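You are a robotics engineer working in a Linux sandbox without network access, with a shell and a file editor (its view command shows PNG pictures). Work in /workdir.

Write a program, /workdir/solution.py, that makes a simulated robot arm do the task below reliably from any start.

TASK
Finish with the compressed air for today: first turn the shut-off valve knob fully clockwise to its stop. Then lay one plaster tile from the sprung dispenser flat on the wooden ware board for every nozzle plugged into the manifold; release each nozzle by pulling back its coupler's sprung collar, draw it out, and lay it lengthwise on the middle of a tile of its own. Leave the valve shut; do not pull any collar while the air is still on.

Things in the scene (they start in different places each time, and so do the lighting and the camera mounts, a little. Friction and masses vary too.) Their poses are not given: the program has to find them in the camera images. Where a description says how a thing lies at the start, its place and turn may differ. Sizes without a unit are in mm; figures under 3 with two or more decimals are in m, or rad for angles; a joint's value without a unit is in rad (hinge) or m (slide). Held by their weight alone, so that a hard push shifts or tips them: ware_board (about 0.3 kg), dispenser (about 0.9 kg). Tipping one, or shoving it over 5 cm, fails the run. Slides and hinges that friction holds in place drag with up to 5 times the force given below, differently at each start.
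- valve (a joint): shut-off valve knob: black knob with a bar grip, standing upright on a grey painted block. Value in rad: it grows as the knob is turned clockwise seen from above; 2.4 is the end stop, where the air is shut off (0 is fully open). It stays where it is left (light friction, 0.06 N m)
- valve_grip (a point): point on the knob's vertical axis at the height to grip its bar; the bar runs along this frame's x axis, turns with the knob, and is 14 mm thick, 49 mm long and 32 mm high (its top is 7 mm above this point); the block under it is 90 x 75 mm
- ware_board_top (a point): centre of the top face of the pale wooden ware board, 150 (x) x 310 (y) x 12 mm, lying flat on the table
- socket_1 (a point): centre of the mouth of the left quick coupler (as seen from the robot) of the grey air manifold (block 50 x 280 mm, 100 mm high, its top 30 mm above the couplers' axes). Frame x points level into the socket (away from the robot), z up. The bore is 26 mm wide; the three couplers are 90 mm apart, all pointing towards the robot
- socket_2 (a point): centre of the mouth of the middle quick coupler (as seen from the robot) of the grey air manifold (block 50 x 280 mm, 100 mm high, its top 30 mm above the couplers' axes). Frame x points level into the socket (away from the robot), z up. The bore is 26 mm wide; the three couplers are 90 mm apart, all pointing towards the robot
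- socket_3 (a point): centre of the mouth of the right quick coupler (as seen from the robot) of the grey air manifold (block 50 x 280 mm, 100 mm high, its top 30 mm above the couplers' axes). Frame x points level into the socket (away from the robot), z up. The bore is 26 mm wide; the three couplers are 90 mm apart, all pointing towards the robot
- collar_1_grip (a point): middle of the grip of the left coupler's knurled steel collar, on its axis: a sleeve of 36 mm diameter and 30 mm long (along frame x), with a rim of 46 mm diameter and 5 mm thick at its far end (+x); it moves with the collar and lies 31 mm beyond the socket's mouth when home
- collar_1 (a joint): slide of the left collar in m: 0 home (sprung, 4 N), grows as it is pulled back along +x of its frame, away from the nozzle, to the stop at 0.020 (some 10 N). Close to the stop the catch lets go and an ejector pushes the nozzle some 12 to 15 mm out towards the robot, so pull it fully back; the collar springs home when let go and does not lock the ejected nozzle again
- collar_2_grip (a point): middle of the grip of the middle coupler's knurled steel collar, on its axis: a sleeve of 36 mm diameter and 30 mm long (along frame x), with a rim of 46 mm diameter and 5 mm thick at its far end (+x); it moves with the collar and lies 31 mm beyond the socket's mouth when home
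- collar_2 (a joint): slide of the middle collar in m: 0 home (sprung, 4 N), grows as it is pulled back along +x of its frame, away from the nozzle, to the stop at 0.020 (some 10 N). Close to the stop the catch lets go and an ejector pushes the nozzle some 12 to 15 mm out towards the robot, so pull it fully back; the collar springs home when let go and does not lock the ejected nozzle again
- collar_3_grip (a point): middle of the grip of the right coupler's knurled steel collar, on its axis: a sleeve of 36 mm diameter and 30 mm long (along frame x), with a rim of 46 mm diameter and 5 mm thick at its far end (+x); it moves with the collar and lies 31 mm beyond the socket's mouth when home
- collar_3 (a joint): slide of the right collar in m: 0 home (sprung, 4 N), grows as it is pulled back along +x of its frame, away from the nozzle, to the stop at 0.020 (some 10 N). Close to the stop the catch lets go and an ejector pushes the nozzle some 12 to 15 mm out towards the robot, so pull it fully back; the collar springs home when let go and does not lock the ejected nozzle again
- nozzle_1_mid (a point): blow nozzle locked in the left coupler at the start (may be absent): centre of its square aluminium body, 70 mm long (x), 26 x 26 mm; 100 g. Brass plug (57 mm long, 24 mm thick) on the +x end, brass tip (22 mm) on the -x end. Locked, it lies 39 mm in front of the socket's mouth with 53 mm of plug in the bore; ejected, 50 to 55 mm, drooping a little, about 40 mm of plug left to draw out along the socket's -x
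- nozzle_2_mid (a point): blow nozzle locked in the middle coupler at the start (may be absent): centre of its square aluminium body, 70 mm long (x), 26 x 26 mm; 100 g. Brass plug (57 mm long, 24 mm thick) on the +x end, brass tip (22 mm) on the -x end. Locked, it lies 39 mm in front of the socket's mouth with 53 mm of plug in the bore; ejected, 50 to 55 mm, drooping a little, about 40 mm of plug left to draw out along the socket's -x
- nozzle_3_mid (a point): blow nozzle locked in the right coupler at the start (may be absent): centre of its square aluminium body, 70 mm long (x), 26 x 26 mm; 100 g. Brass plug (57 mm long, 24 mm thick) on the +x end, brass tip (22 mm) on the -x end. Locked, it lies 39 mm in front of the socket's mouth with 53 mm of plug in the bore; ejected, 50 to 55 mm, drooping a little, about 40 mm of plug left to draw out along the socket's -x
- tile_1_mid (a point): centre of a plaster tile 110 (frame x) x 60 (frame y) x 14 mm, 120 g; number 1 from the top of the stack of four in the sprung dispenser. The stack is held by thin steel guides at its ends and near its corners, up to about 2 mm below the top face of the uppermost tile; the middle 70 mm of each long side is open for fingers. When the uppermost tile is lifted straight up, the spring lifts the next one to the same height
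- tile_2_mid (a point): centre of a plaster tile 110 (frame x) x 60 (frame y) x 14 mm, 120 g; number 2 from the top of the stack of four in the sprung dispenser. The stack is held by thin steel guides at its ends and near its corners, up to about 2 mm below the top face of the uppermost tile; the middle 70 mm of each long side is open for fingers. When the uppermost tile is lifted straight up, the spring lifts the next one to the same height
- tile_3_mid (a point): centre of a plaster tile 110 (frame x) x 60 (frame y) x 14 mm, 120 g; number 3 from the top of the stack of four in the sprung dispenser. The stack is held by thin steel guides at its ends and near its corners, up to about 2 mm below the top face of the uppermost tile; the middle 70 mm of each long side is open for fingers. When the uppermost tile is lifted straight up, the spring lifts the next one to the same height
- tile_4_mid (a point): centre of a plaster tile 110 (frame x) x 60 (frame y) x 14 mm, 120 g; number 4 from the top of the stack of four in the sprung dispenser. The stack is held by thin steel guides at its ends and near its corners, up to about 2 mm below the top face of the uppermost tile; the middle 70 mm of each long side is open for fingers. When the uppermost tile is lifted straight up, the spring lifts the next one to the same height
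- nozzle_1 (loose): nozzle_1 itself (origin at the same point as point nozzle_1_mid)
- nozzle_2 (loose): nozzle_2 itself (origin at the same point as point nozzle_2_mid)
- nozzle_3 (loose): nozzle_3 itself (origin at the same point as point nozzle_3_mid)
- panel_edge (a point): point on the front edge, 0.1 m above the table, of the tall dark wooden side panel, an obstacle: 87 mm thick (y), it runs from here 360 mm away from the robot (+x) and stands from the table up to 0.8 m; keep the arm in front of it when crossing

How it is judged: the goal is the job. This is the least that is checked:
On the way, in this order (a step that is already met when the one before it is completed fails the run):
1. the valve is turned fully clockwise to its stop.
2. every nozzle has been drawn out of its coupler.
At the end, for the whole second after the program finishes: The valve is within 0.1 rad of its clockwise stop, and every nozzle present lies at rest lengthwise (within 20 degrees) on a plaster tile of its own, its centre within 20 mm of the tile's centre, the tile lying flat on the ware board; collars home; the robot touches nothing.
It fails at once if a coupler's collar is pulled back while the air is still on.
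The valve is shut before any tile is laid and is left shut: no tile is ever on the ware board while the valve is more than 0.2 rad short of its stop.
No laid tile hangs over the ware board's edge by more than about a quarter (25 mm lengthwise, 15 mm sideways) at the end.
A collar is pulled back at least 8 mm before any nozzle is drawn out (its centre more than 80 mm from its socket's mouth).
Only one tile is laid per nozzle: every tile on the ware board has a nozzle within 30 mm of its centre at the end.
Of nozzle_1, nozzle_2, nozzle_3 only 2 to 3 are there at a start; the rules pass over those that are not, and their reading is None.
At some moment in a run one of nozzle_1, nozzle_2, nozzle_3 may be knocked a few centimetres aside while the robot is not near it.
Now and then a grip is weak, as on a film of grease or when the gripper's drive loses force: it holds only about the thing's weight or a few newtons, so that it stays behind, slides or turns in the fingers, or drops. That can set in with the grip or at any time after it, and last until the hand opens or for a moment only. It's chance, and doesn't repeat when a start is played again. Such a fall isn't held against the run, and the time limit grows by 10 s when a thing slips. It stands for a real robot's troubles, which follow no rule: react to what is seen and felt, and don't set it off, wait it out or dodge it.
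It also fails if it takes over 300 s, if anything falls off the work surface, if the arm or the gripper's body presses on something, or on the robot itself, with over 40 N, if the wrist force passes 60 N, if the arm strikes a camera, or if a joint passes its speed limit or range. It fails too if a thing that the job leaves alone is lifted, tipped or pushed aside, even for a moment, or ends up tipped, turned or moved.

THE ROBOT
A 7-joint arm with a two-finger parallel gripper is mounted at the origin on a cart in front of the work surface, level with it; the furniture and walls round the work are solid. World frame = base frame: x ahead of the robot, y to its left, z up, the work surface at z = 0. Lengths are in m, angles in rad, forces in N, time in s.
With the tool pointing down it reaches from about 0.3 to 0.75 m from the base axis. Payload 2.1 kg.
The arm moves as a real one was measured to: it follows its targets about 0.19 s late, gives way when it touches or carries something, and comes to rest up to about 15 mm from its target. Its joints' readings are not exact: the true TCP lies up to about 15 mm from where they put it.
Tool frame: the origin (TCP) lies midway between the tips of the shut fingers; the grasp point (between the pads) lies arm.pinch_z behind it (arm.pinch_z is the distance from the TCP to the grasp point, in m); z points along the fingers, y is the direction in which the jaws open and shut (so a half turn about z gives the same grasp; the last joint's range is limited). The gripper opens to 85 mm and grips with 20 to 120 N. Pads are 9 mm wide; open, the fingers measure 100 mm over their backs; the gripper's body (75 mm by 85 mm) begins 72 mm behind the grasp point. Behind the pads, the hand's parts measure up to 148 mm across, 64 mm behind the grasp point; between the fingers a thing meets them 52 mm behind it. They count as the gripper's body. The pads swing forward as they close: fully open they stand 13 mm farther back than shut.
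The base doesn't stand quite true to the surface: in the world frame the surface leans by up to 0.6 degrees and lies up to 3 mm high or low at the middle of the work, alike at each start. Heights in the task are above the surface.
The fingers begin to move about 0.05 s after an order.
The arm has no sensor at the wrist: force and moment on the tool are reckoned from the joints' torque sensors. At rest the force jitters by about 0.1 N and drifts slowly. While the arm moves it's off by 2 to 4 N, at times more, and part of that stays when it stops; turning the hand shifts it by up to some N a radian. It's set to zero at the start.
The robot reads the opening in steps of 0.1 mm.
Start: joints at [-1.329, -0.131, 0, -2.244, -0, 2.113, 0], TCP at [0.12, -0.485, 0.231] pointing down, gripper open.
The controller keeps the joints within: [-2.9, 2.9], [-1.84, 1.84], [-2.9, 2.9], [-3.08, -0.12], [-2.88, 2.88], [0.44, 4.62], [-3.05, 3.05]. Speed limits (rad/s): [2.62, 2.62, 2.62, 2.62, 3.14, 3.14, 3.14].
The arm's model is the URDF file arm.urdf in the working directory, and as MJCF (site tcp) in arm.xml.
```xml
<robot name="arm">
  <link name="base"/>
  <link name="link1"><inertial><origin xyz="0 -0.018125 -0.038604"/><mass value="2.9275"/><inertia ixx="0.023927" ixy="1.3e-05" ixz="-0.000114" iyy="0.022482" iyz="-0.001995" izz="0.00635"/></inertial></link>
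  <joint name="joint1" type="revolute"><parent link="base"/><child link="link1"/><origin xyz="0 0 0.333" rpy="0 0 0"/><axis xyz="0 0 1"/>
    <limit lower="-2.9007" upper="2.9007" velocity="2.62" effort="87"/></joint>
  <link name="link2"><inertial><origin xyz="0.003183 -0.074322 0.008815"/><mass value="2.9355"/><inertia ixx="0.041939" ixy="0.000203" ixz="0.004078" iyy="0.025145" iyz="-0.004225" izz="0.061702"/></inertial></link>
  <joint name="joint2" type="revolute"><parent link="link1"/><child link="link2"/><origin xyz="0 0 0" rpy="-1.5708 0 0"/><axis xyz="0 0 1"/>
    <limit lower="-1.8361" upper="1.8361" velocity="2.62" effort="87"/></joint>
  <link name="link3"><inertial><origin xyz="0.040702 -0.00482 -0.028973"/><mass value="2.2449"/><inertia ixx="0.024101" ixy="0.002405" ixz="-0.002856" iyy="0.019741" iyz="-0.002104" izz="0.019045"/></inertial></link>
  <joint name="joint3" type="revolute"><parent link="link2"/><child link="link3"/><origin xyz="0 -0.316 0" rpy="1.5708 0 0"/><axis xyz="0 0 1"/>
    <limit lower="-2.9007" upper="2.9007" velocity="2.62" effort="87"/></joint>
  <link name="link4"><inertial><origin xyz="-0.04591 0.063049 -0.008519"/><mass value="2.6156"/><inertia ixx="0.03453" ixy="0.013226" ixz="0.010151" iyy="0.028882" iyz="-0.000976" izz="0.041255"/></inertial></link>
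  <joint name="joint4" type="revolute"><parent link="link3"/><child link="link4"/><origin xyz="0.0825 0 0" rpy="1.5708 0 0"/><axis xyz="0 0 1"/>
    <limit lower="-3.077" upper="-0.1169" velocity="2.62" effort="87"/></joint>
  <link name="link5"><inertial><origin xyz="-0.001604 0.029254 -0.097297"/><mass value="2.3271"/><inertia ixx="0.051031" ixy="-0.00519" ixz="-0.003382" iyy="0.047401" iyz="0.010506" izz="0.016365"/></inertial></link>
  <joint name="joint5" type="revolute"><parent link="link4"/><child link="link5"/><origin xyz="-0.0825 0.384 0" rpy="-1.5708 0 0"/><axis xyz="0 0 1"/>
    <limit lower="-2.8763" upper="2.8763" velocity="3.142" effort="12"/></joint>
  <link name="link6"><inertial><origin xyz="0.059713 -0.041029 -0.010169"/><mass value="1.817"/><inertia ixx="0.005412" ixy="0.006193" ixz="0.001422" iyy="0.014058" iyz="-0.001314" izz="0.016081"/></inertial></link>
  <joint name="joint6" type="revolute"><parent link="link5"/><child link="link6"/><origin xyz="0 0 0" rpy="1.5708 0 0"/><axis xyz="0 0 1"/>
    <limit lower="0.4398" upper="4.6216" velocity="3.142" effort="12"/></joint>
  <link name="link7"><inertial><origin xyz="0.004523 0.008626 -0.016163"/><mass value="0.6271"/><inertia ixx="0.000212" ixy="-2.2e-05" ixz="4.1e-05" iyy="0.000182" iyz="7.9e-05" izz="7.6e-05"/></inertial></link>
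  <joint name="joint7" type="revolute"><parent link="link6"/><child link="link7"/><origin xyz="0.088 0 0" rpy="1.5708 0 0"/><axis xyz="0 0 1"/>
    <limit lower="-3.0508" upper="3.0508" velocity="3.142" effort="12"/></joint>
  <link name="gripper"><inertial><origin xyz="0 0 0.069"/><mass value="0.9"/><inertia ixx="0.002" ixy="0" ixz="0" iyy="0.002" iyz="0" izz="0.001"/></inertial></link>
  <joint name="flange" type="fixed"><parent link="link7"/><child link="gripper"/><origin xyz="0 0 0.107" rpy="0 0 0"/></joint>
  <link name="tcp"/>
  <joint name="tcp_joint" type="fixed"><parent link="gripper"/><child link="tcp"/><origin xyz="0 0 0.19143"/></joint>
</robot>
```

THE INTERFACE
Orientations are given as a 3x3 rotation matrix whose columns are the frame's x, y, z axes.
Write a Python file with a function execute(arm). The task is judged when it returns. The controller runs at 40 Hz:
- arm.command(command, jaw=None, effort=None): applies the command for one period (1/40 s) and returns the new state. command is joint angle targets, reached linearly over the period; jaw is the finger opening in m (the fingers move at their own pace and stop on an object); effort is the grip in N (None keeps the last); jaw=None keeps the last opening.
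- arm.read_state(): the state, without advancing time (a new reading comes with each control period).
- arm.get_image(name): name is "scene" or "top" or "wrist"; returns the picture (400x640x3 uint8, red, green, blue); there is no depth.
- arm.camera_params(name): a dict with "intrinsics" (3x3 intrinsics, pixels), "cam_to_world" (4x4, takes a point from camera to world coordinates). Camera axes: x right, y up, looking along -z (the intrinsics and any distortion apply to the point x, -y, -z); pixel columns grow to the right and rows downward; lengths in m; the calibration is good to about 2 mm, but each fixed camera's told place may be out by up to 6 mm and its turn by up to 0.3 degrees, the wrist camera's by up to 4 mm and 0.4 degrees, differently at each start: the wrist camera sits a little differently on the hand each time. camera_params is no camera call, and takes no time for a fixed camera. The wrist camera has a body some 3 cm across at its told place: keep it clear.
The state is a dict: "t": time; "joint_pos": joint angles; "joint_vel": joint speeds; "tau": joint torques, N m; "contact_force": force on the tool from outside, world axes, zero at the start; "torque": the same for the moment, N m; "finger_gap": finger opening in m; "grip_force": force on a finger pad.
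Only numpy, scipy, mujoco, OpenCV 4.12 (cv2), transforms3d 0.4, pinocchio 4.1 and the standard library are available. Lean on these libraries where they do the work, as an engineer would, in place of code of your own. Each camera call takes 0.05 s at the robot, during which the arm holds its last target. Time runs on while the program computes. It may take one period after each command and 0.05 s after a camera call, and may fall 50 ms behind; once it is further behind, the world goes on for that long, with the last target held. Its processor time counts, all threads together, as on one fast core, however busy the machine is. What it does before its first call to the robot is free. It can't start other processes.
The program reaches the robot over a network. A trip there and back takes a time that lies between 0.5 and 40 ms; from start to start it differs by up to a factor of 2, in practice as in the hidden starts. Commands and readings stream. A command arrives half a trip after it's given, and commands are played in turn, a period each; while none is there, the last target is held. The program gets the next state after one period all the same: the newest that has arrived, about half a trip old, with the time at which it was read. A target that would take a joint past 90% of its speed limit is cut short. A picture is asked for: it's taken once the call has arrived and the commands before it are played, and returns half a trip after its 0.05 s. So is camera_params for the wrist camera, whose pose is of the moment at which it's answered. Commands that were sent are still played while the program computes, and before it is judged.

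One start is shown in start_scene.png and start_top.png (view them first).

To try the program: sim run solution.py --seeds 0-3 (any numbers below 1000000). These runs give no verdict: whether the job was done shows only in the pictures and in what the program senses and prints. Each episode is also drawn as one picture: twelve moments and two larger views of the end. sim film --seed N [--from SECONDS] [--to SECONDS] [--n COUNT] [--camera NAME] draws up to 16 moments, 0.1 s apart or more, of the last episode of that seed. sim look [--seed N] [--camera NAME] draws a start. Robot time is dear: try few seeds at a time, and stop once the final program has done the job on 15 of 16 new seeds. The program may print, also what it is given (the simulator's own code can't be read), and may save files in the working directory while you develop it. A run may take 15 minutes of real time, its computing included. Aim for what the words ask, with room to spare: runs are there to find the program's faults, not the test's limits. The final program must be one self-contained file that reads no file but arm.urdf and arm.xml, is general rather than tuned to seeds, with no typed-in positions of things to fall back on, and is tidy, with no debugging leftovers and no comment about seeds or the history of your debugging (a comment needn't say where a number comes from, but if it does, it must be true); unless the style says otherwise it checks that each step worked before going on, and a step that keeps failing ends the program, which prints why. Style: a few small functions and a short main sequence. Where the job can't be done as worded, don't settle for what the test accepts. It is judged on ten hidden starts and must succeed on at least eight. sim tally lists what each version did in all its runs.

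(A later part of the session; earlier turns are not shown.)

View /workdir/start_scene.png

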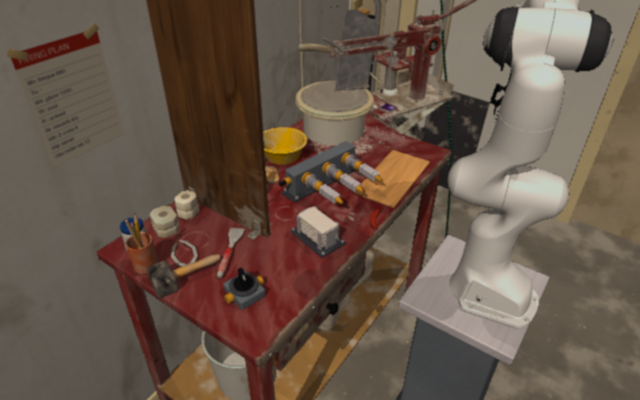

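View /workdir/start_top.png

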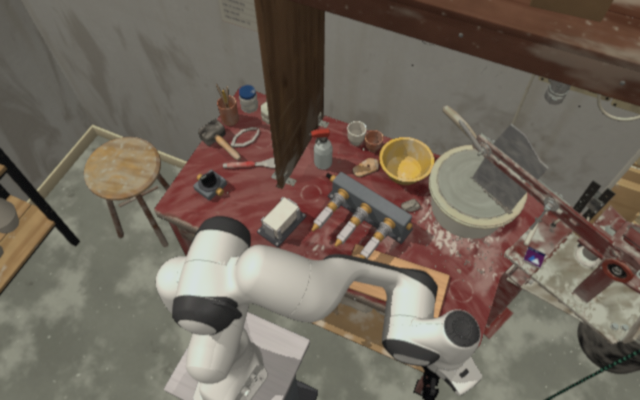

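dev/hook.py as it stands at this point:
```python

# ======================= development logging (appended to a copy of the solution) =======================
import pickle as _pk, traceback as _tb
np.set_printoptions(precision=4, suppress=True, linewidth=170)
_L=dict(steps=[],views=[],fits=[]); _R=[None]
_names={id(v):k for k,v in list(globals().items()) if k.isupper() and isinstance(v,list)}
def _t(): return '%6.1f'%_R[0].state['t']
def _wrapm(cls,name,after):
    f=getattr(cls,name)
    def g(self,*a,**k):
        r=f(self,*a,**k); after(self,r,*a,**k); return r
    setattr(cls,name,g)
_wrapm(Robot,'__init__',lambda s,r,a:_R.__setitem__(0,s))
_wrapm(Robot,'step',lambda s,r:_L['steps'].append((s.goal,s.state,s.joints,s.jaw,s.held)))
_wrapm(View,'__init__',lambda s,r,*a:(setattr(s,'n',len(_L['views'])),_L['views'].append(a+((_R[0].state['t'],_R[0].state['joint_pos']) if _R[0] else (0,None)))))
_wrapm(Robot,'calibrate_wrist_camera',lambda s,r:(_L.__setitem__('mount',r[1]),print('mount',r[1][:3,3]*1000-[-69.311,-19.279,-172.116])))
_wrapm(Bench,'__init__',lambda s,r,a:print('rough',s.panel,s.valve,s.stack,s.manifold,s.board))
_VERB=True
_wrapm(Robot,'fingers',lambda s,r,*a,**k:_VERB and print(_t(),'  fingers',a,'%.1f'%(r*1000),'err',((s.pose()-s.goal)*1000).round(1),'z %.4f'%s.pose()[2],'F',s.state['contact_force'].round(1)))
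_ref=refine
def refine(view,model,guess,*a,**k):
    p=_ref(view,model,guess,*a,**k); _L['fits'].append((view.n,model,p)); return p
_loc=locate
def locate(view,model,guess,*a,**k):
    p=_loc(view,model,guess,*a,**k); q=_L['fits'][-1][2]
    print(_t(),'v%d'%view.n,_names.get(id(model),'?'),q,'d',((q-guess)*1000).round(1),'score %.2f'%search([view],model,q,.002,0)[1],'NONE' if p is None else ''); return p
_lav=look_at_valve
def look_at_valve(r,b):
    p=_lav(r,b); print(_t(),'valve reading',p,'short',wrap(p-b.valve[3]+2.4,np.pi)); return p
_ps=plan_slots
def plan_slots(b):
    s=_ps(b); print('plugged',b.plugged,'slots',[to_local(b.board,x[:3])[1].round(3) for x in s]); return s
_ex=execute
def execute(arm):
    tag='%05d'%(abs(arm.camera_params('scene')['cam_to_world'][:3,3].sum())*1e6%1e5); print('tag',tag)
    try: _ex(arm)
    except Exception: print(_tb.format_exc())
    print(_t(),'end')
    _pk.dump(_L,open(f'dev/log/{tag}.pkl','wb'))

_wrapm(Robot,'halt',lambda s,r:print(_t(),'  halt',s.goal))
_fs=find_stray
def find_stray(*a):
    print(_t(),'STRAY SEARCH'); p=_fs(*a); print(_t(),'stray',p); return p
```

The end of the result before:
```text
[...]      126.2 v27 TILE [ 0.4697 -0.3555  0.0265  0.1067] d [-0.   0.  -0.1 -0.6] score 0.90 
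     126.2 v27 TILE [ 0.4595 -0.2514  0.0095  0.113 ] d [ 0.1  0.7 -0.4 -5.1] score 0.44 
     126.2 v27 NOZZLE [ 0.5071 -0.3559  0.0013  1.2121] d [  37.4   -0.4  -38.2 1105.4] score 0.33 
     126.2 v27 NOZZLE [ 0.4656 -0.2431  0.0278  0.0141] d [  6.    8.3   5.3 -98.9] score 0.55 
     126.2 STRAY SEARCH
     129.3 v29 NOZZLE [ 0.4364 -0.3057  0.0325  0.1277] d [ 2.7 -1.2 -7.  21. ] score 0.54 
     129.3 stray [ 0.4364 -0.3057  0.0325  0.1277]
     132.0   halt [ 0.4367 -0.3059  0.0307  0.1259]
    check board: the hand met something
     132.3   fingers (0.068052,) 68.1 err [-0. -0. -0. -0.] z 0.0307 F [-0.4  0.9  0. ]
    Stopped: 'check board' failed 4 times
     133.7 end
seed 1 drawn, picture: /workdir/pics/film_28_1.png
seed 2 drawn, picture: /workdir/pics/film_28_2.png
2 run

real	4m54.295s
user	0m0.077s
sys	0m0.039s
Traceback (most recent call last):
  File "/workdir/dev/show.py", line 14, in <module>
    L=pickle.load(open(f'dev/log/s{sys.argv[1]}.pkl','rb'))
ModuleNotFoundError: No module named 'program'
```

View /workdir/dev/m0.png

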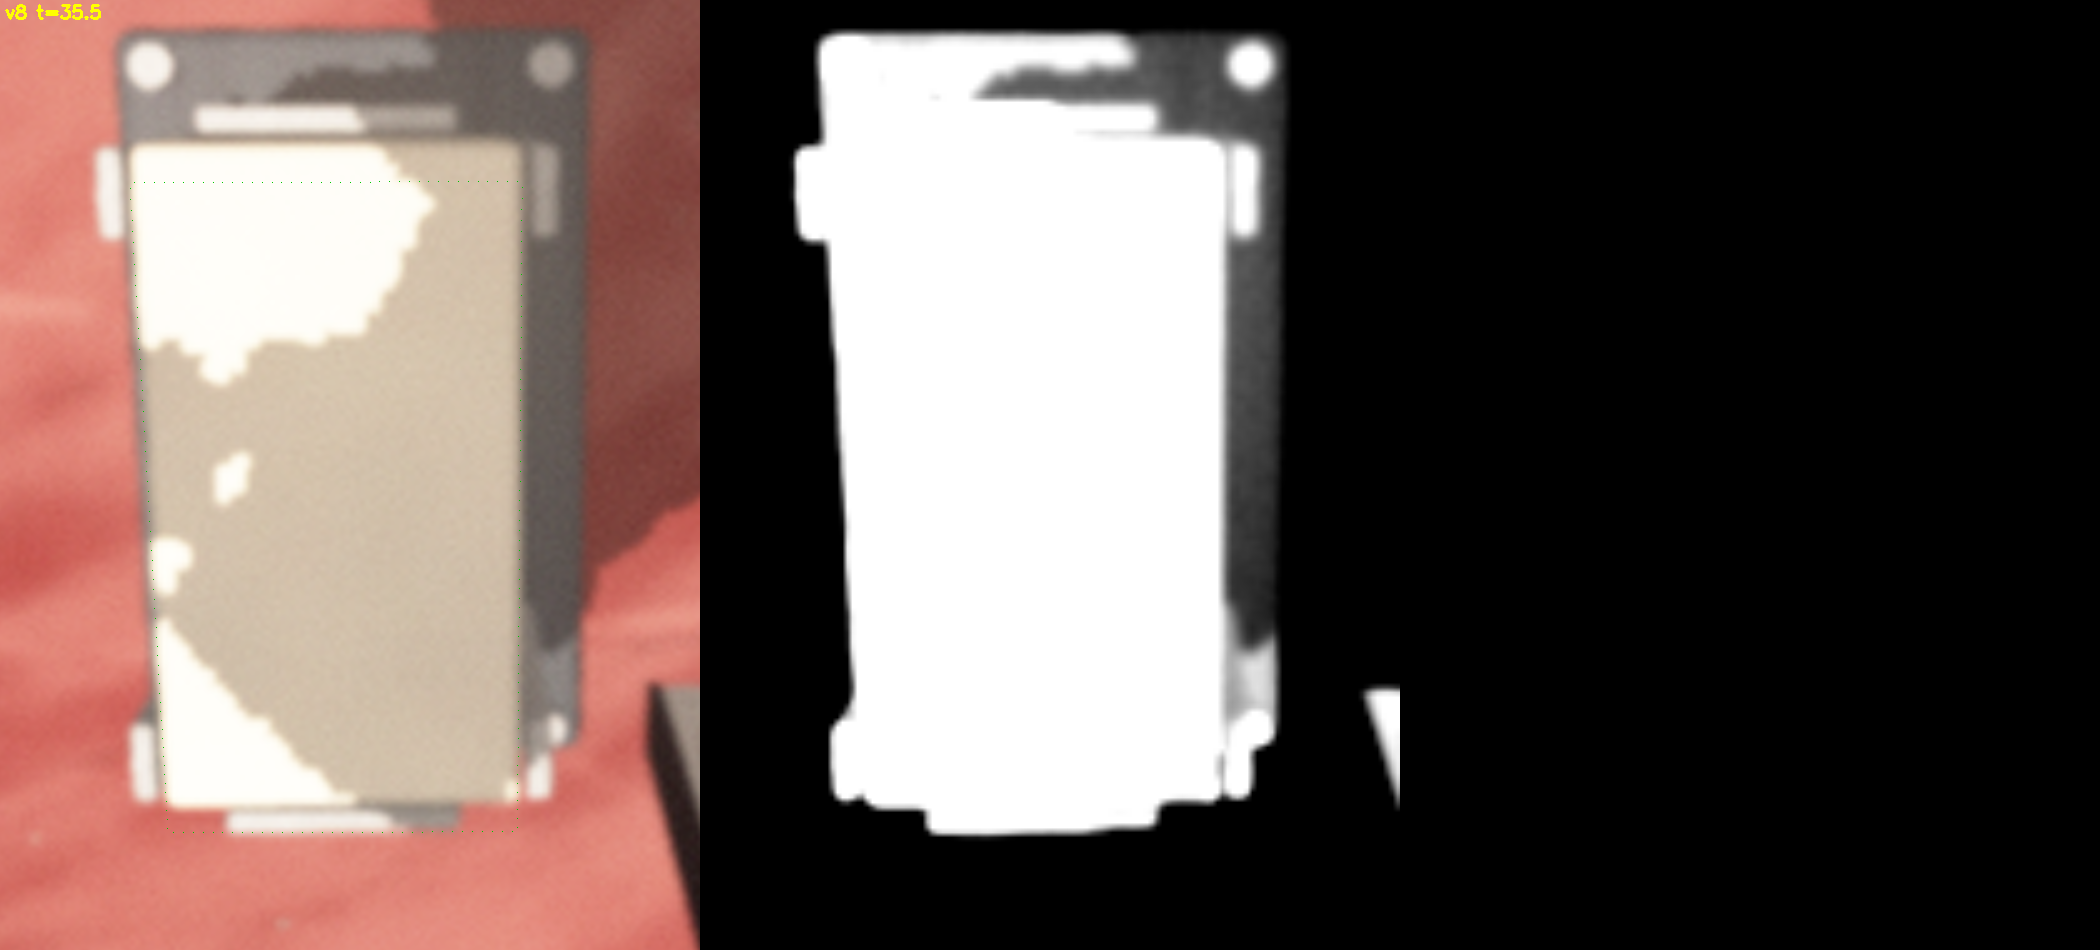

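```bash
cd /workdir; sed -i 's/s.state,s.joints,s.jaw/s.state,s.target,s.jaw/' dev/hook.py; sim film --seed 2 --from 64 --to 104 --n 12 --camera wrist; sim film --seed 1 --from 20.5 --to 22.6 --n 2 --camera wrist
```

View /workdir/pics/film_28_2.png

```text
picture: /workdir/pics/part_0_2.png
picture: /workdir/pics/part_1_1.png
```

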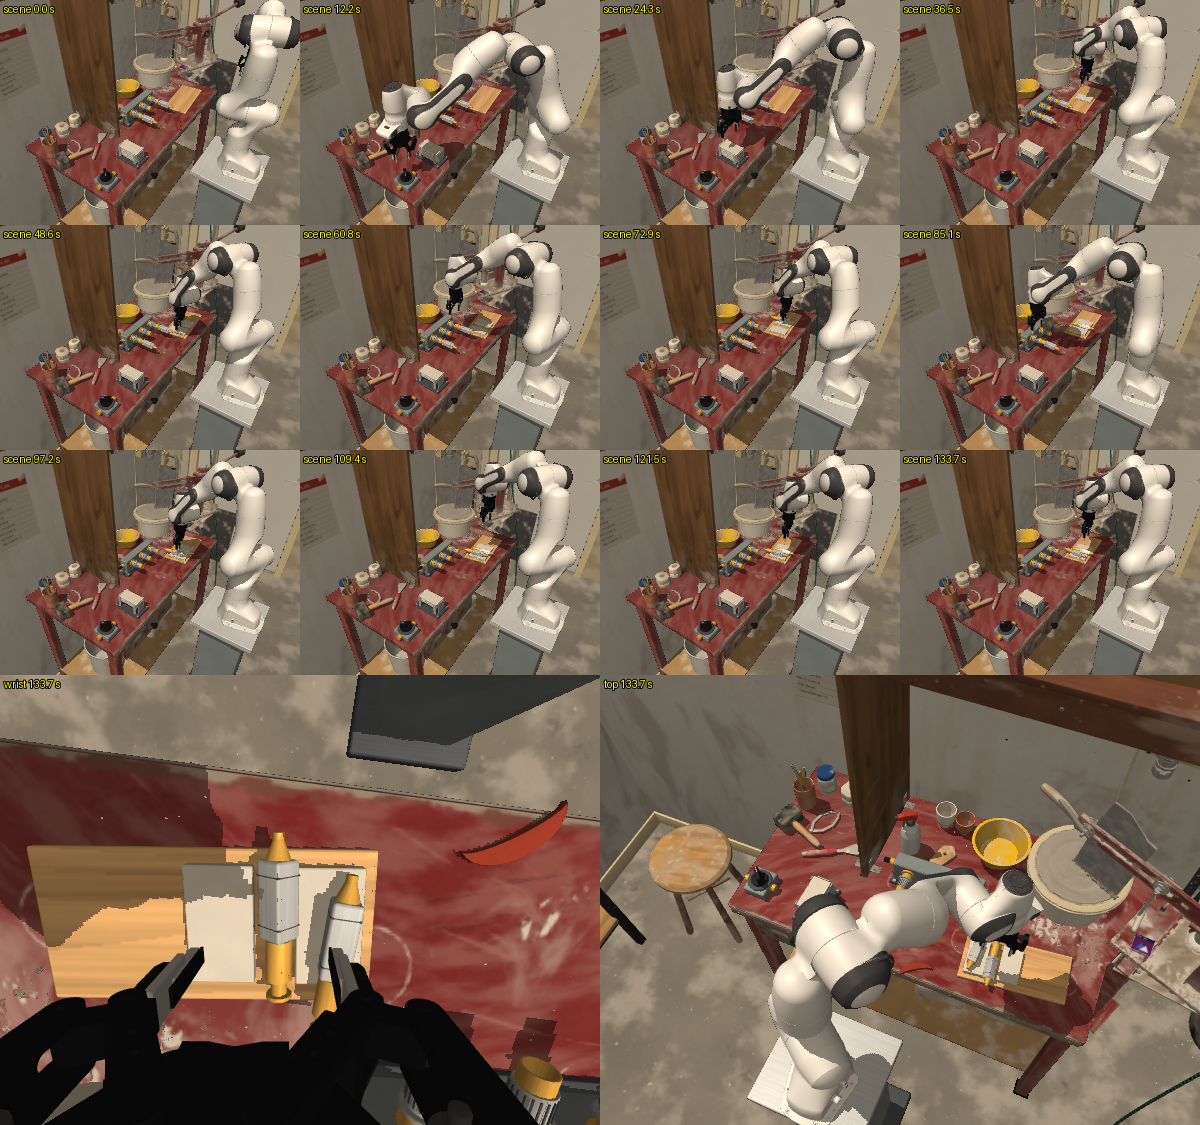

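View /workdir/pics/part_0_2.png

View /workdir/pics/part_1_1.png

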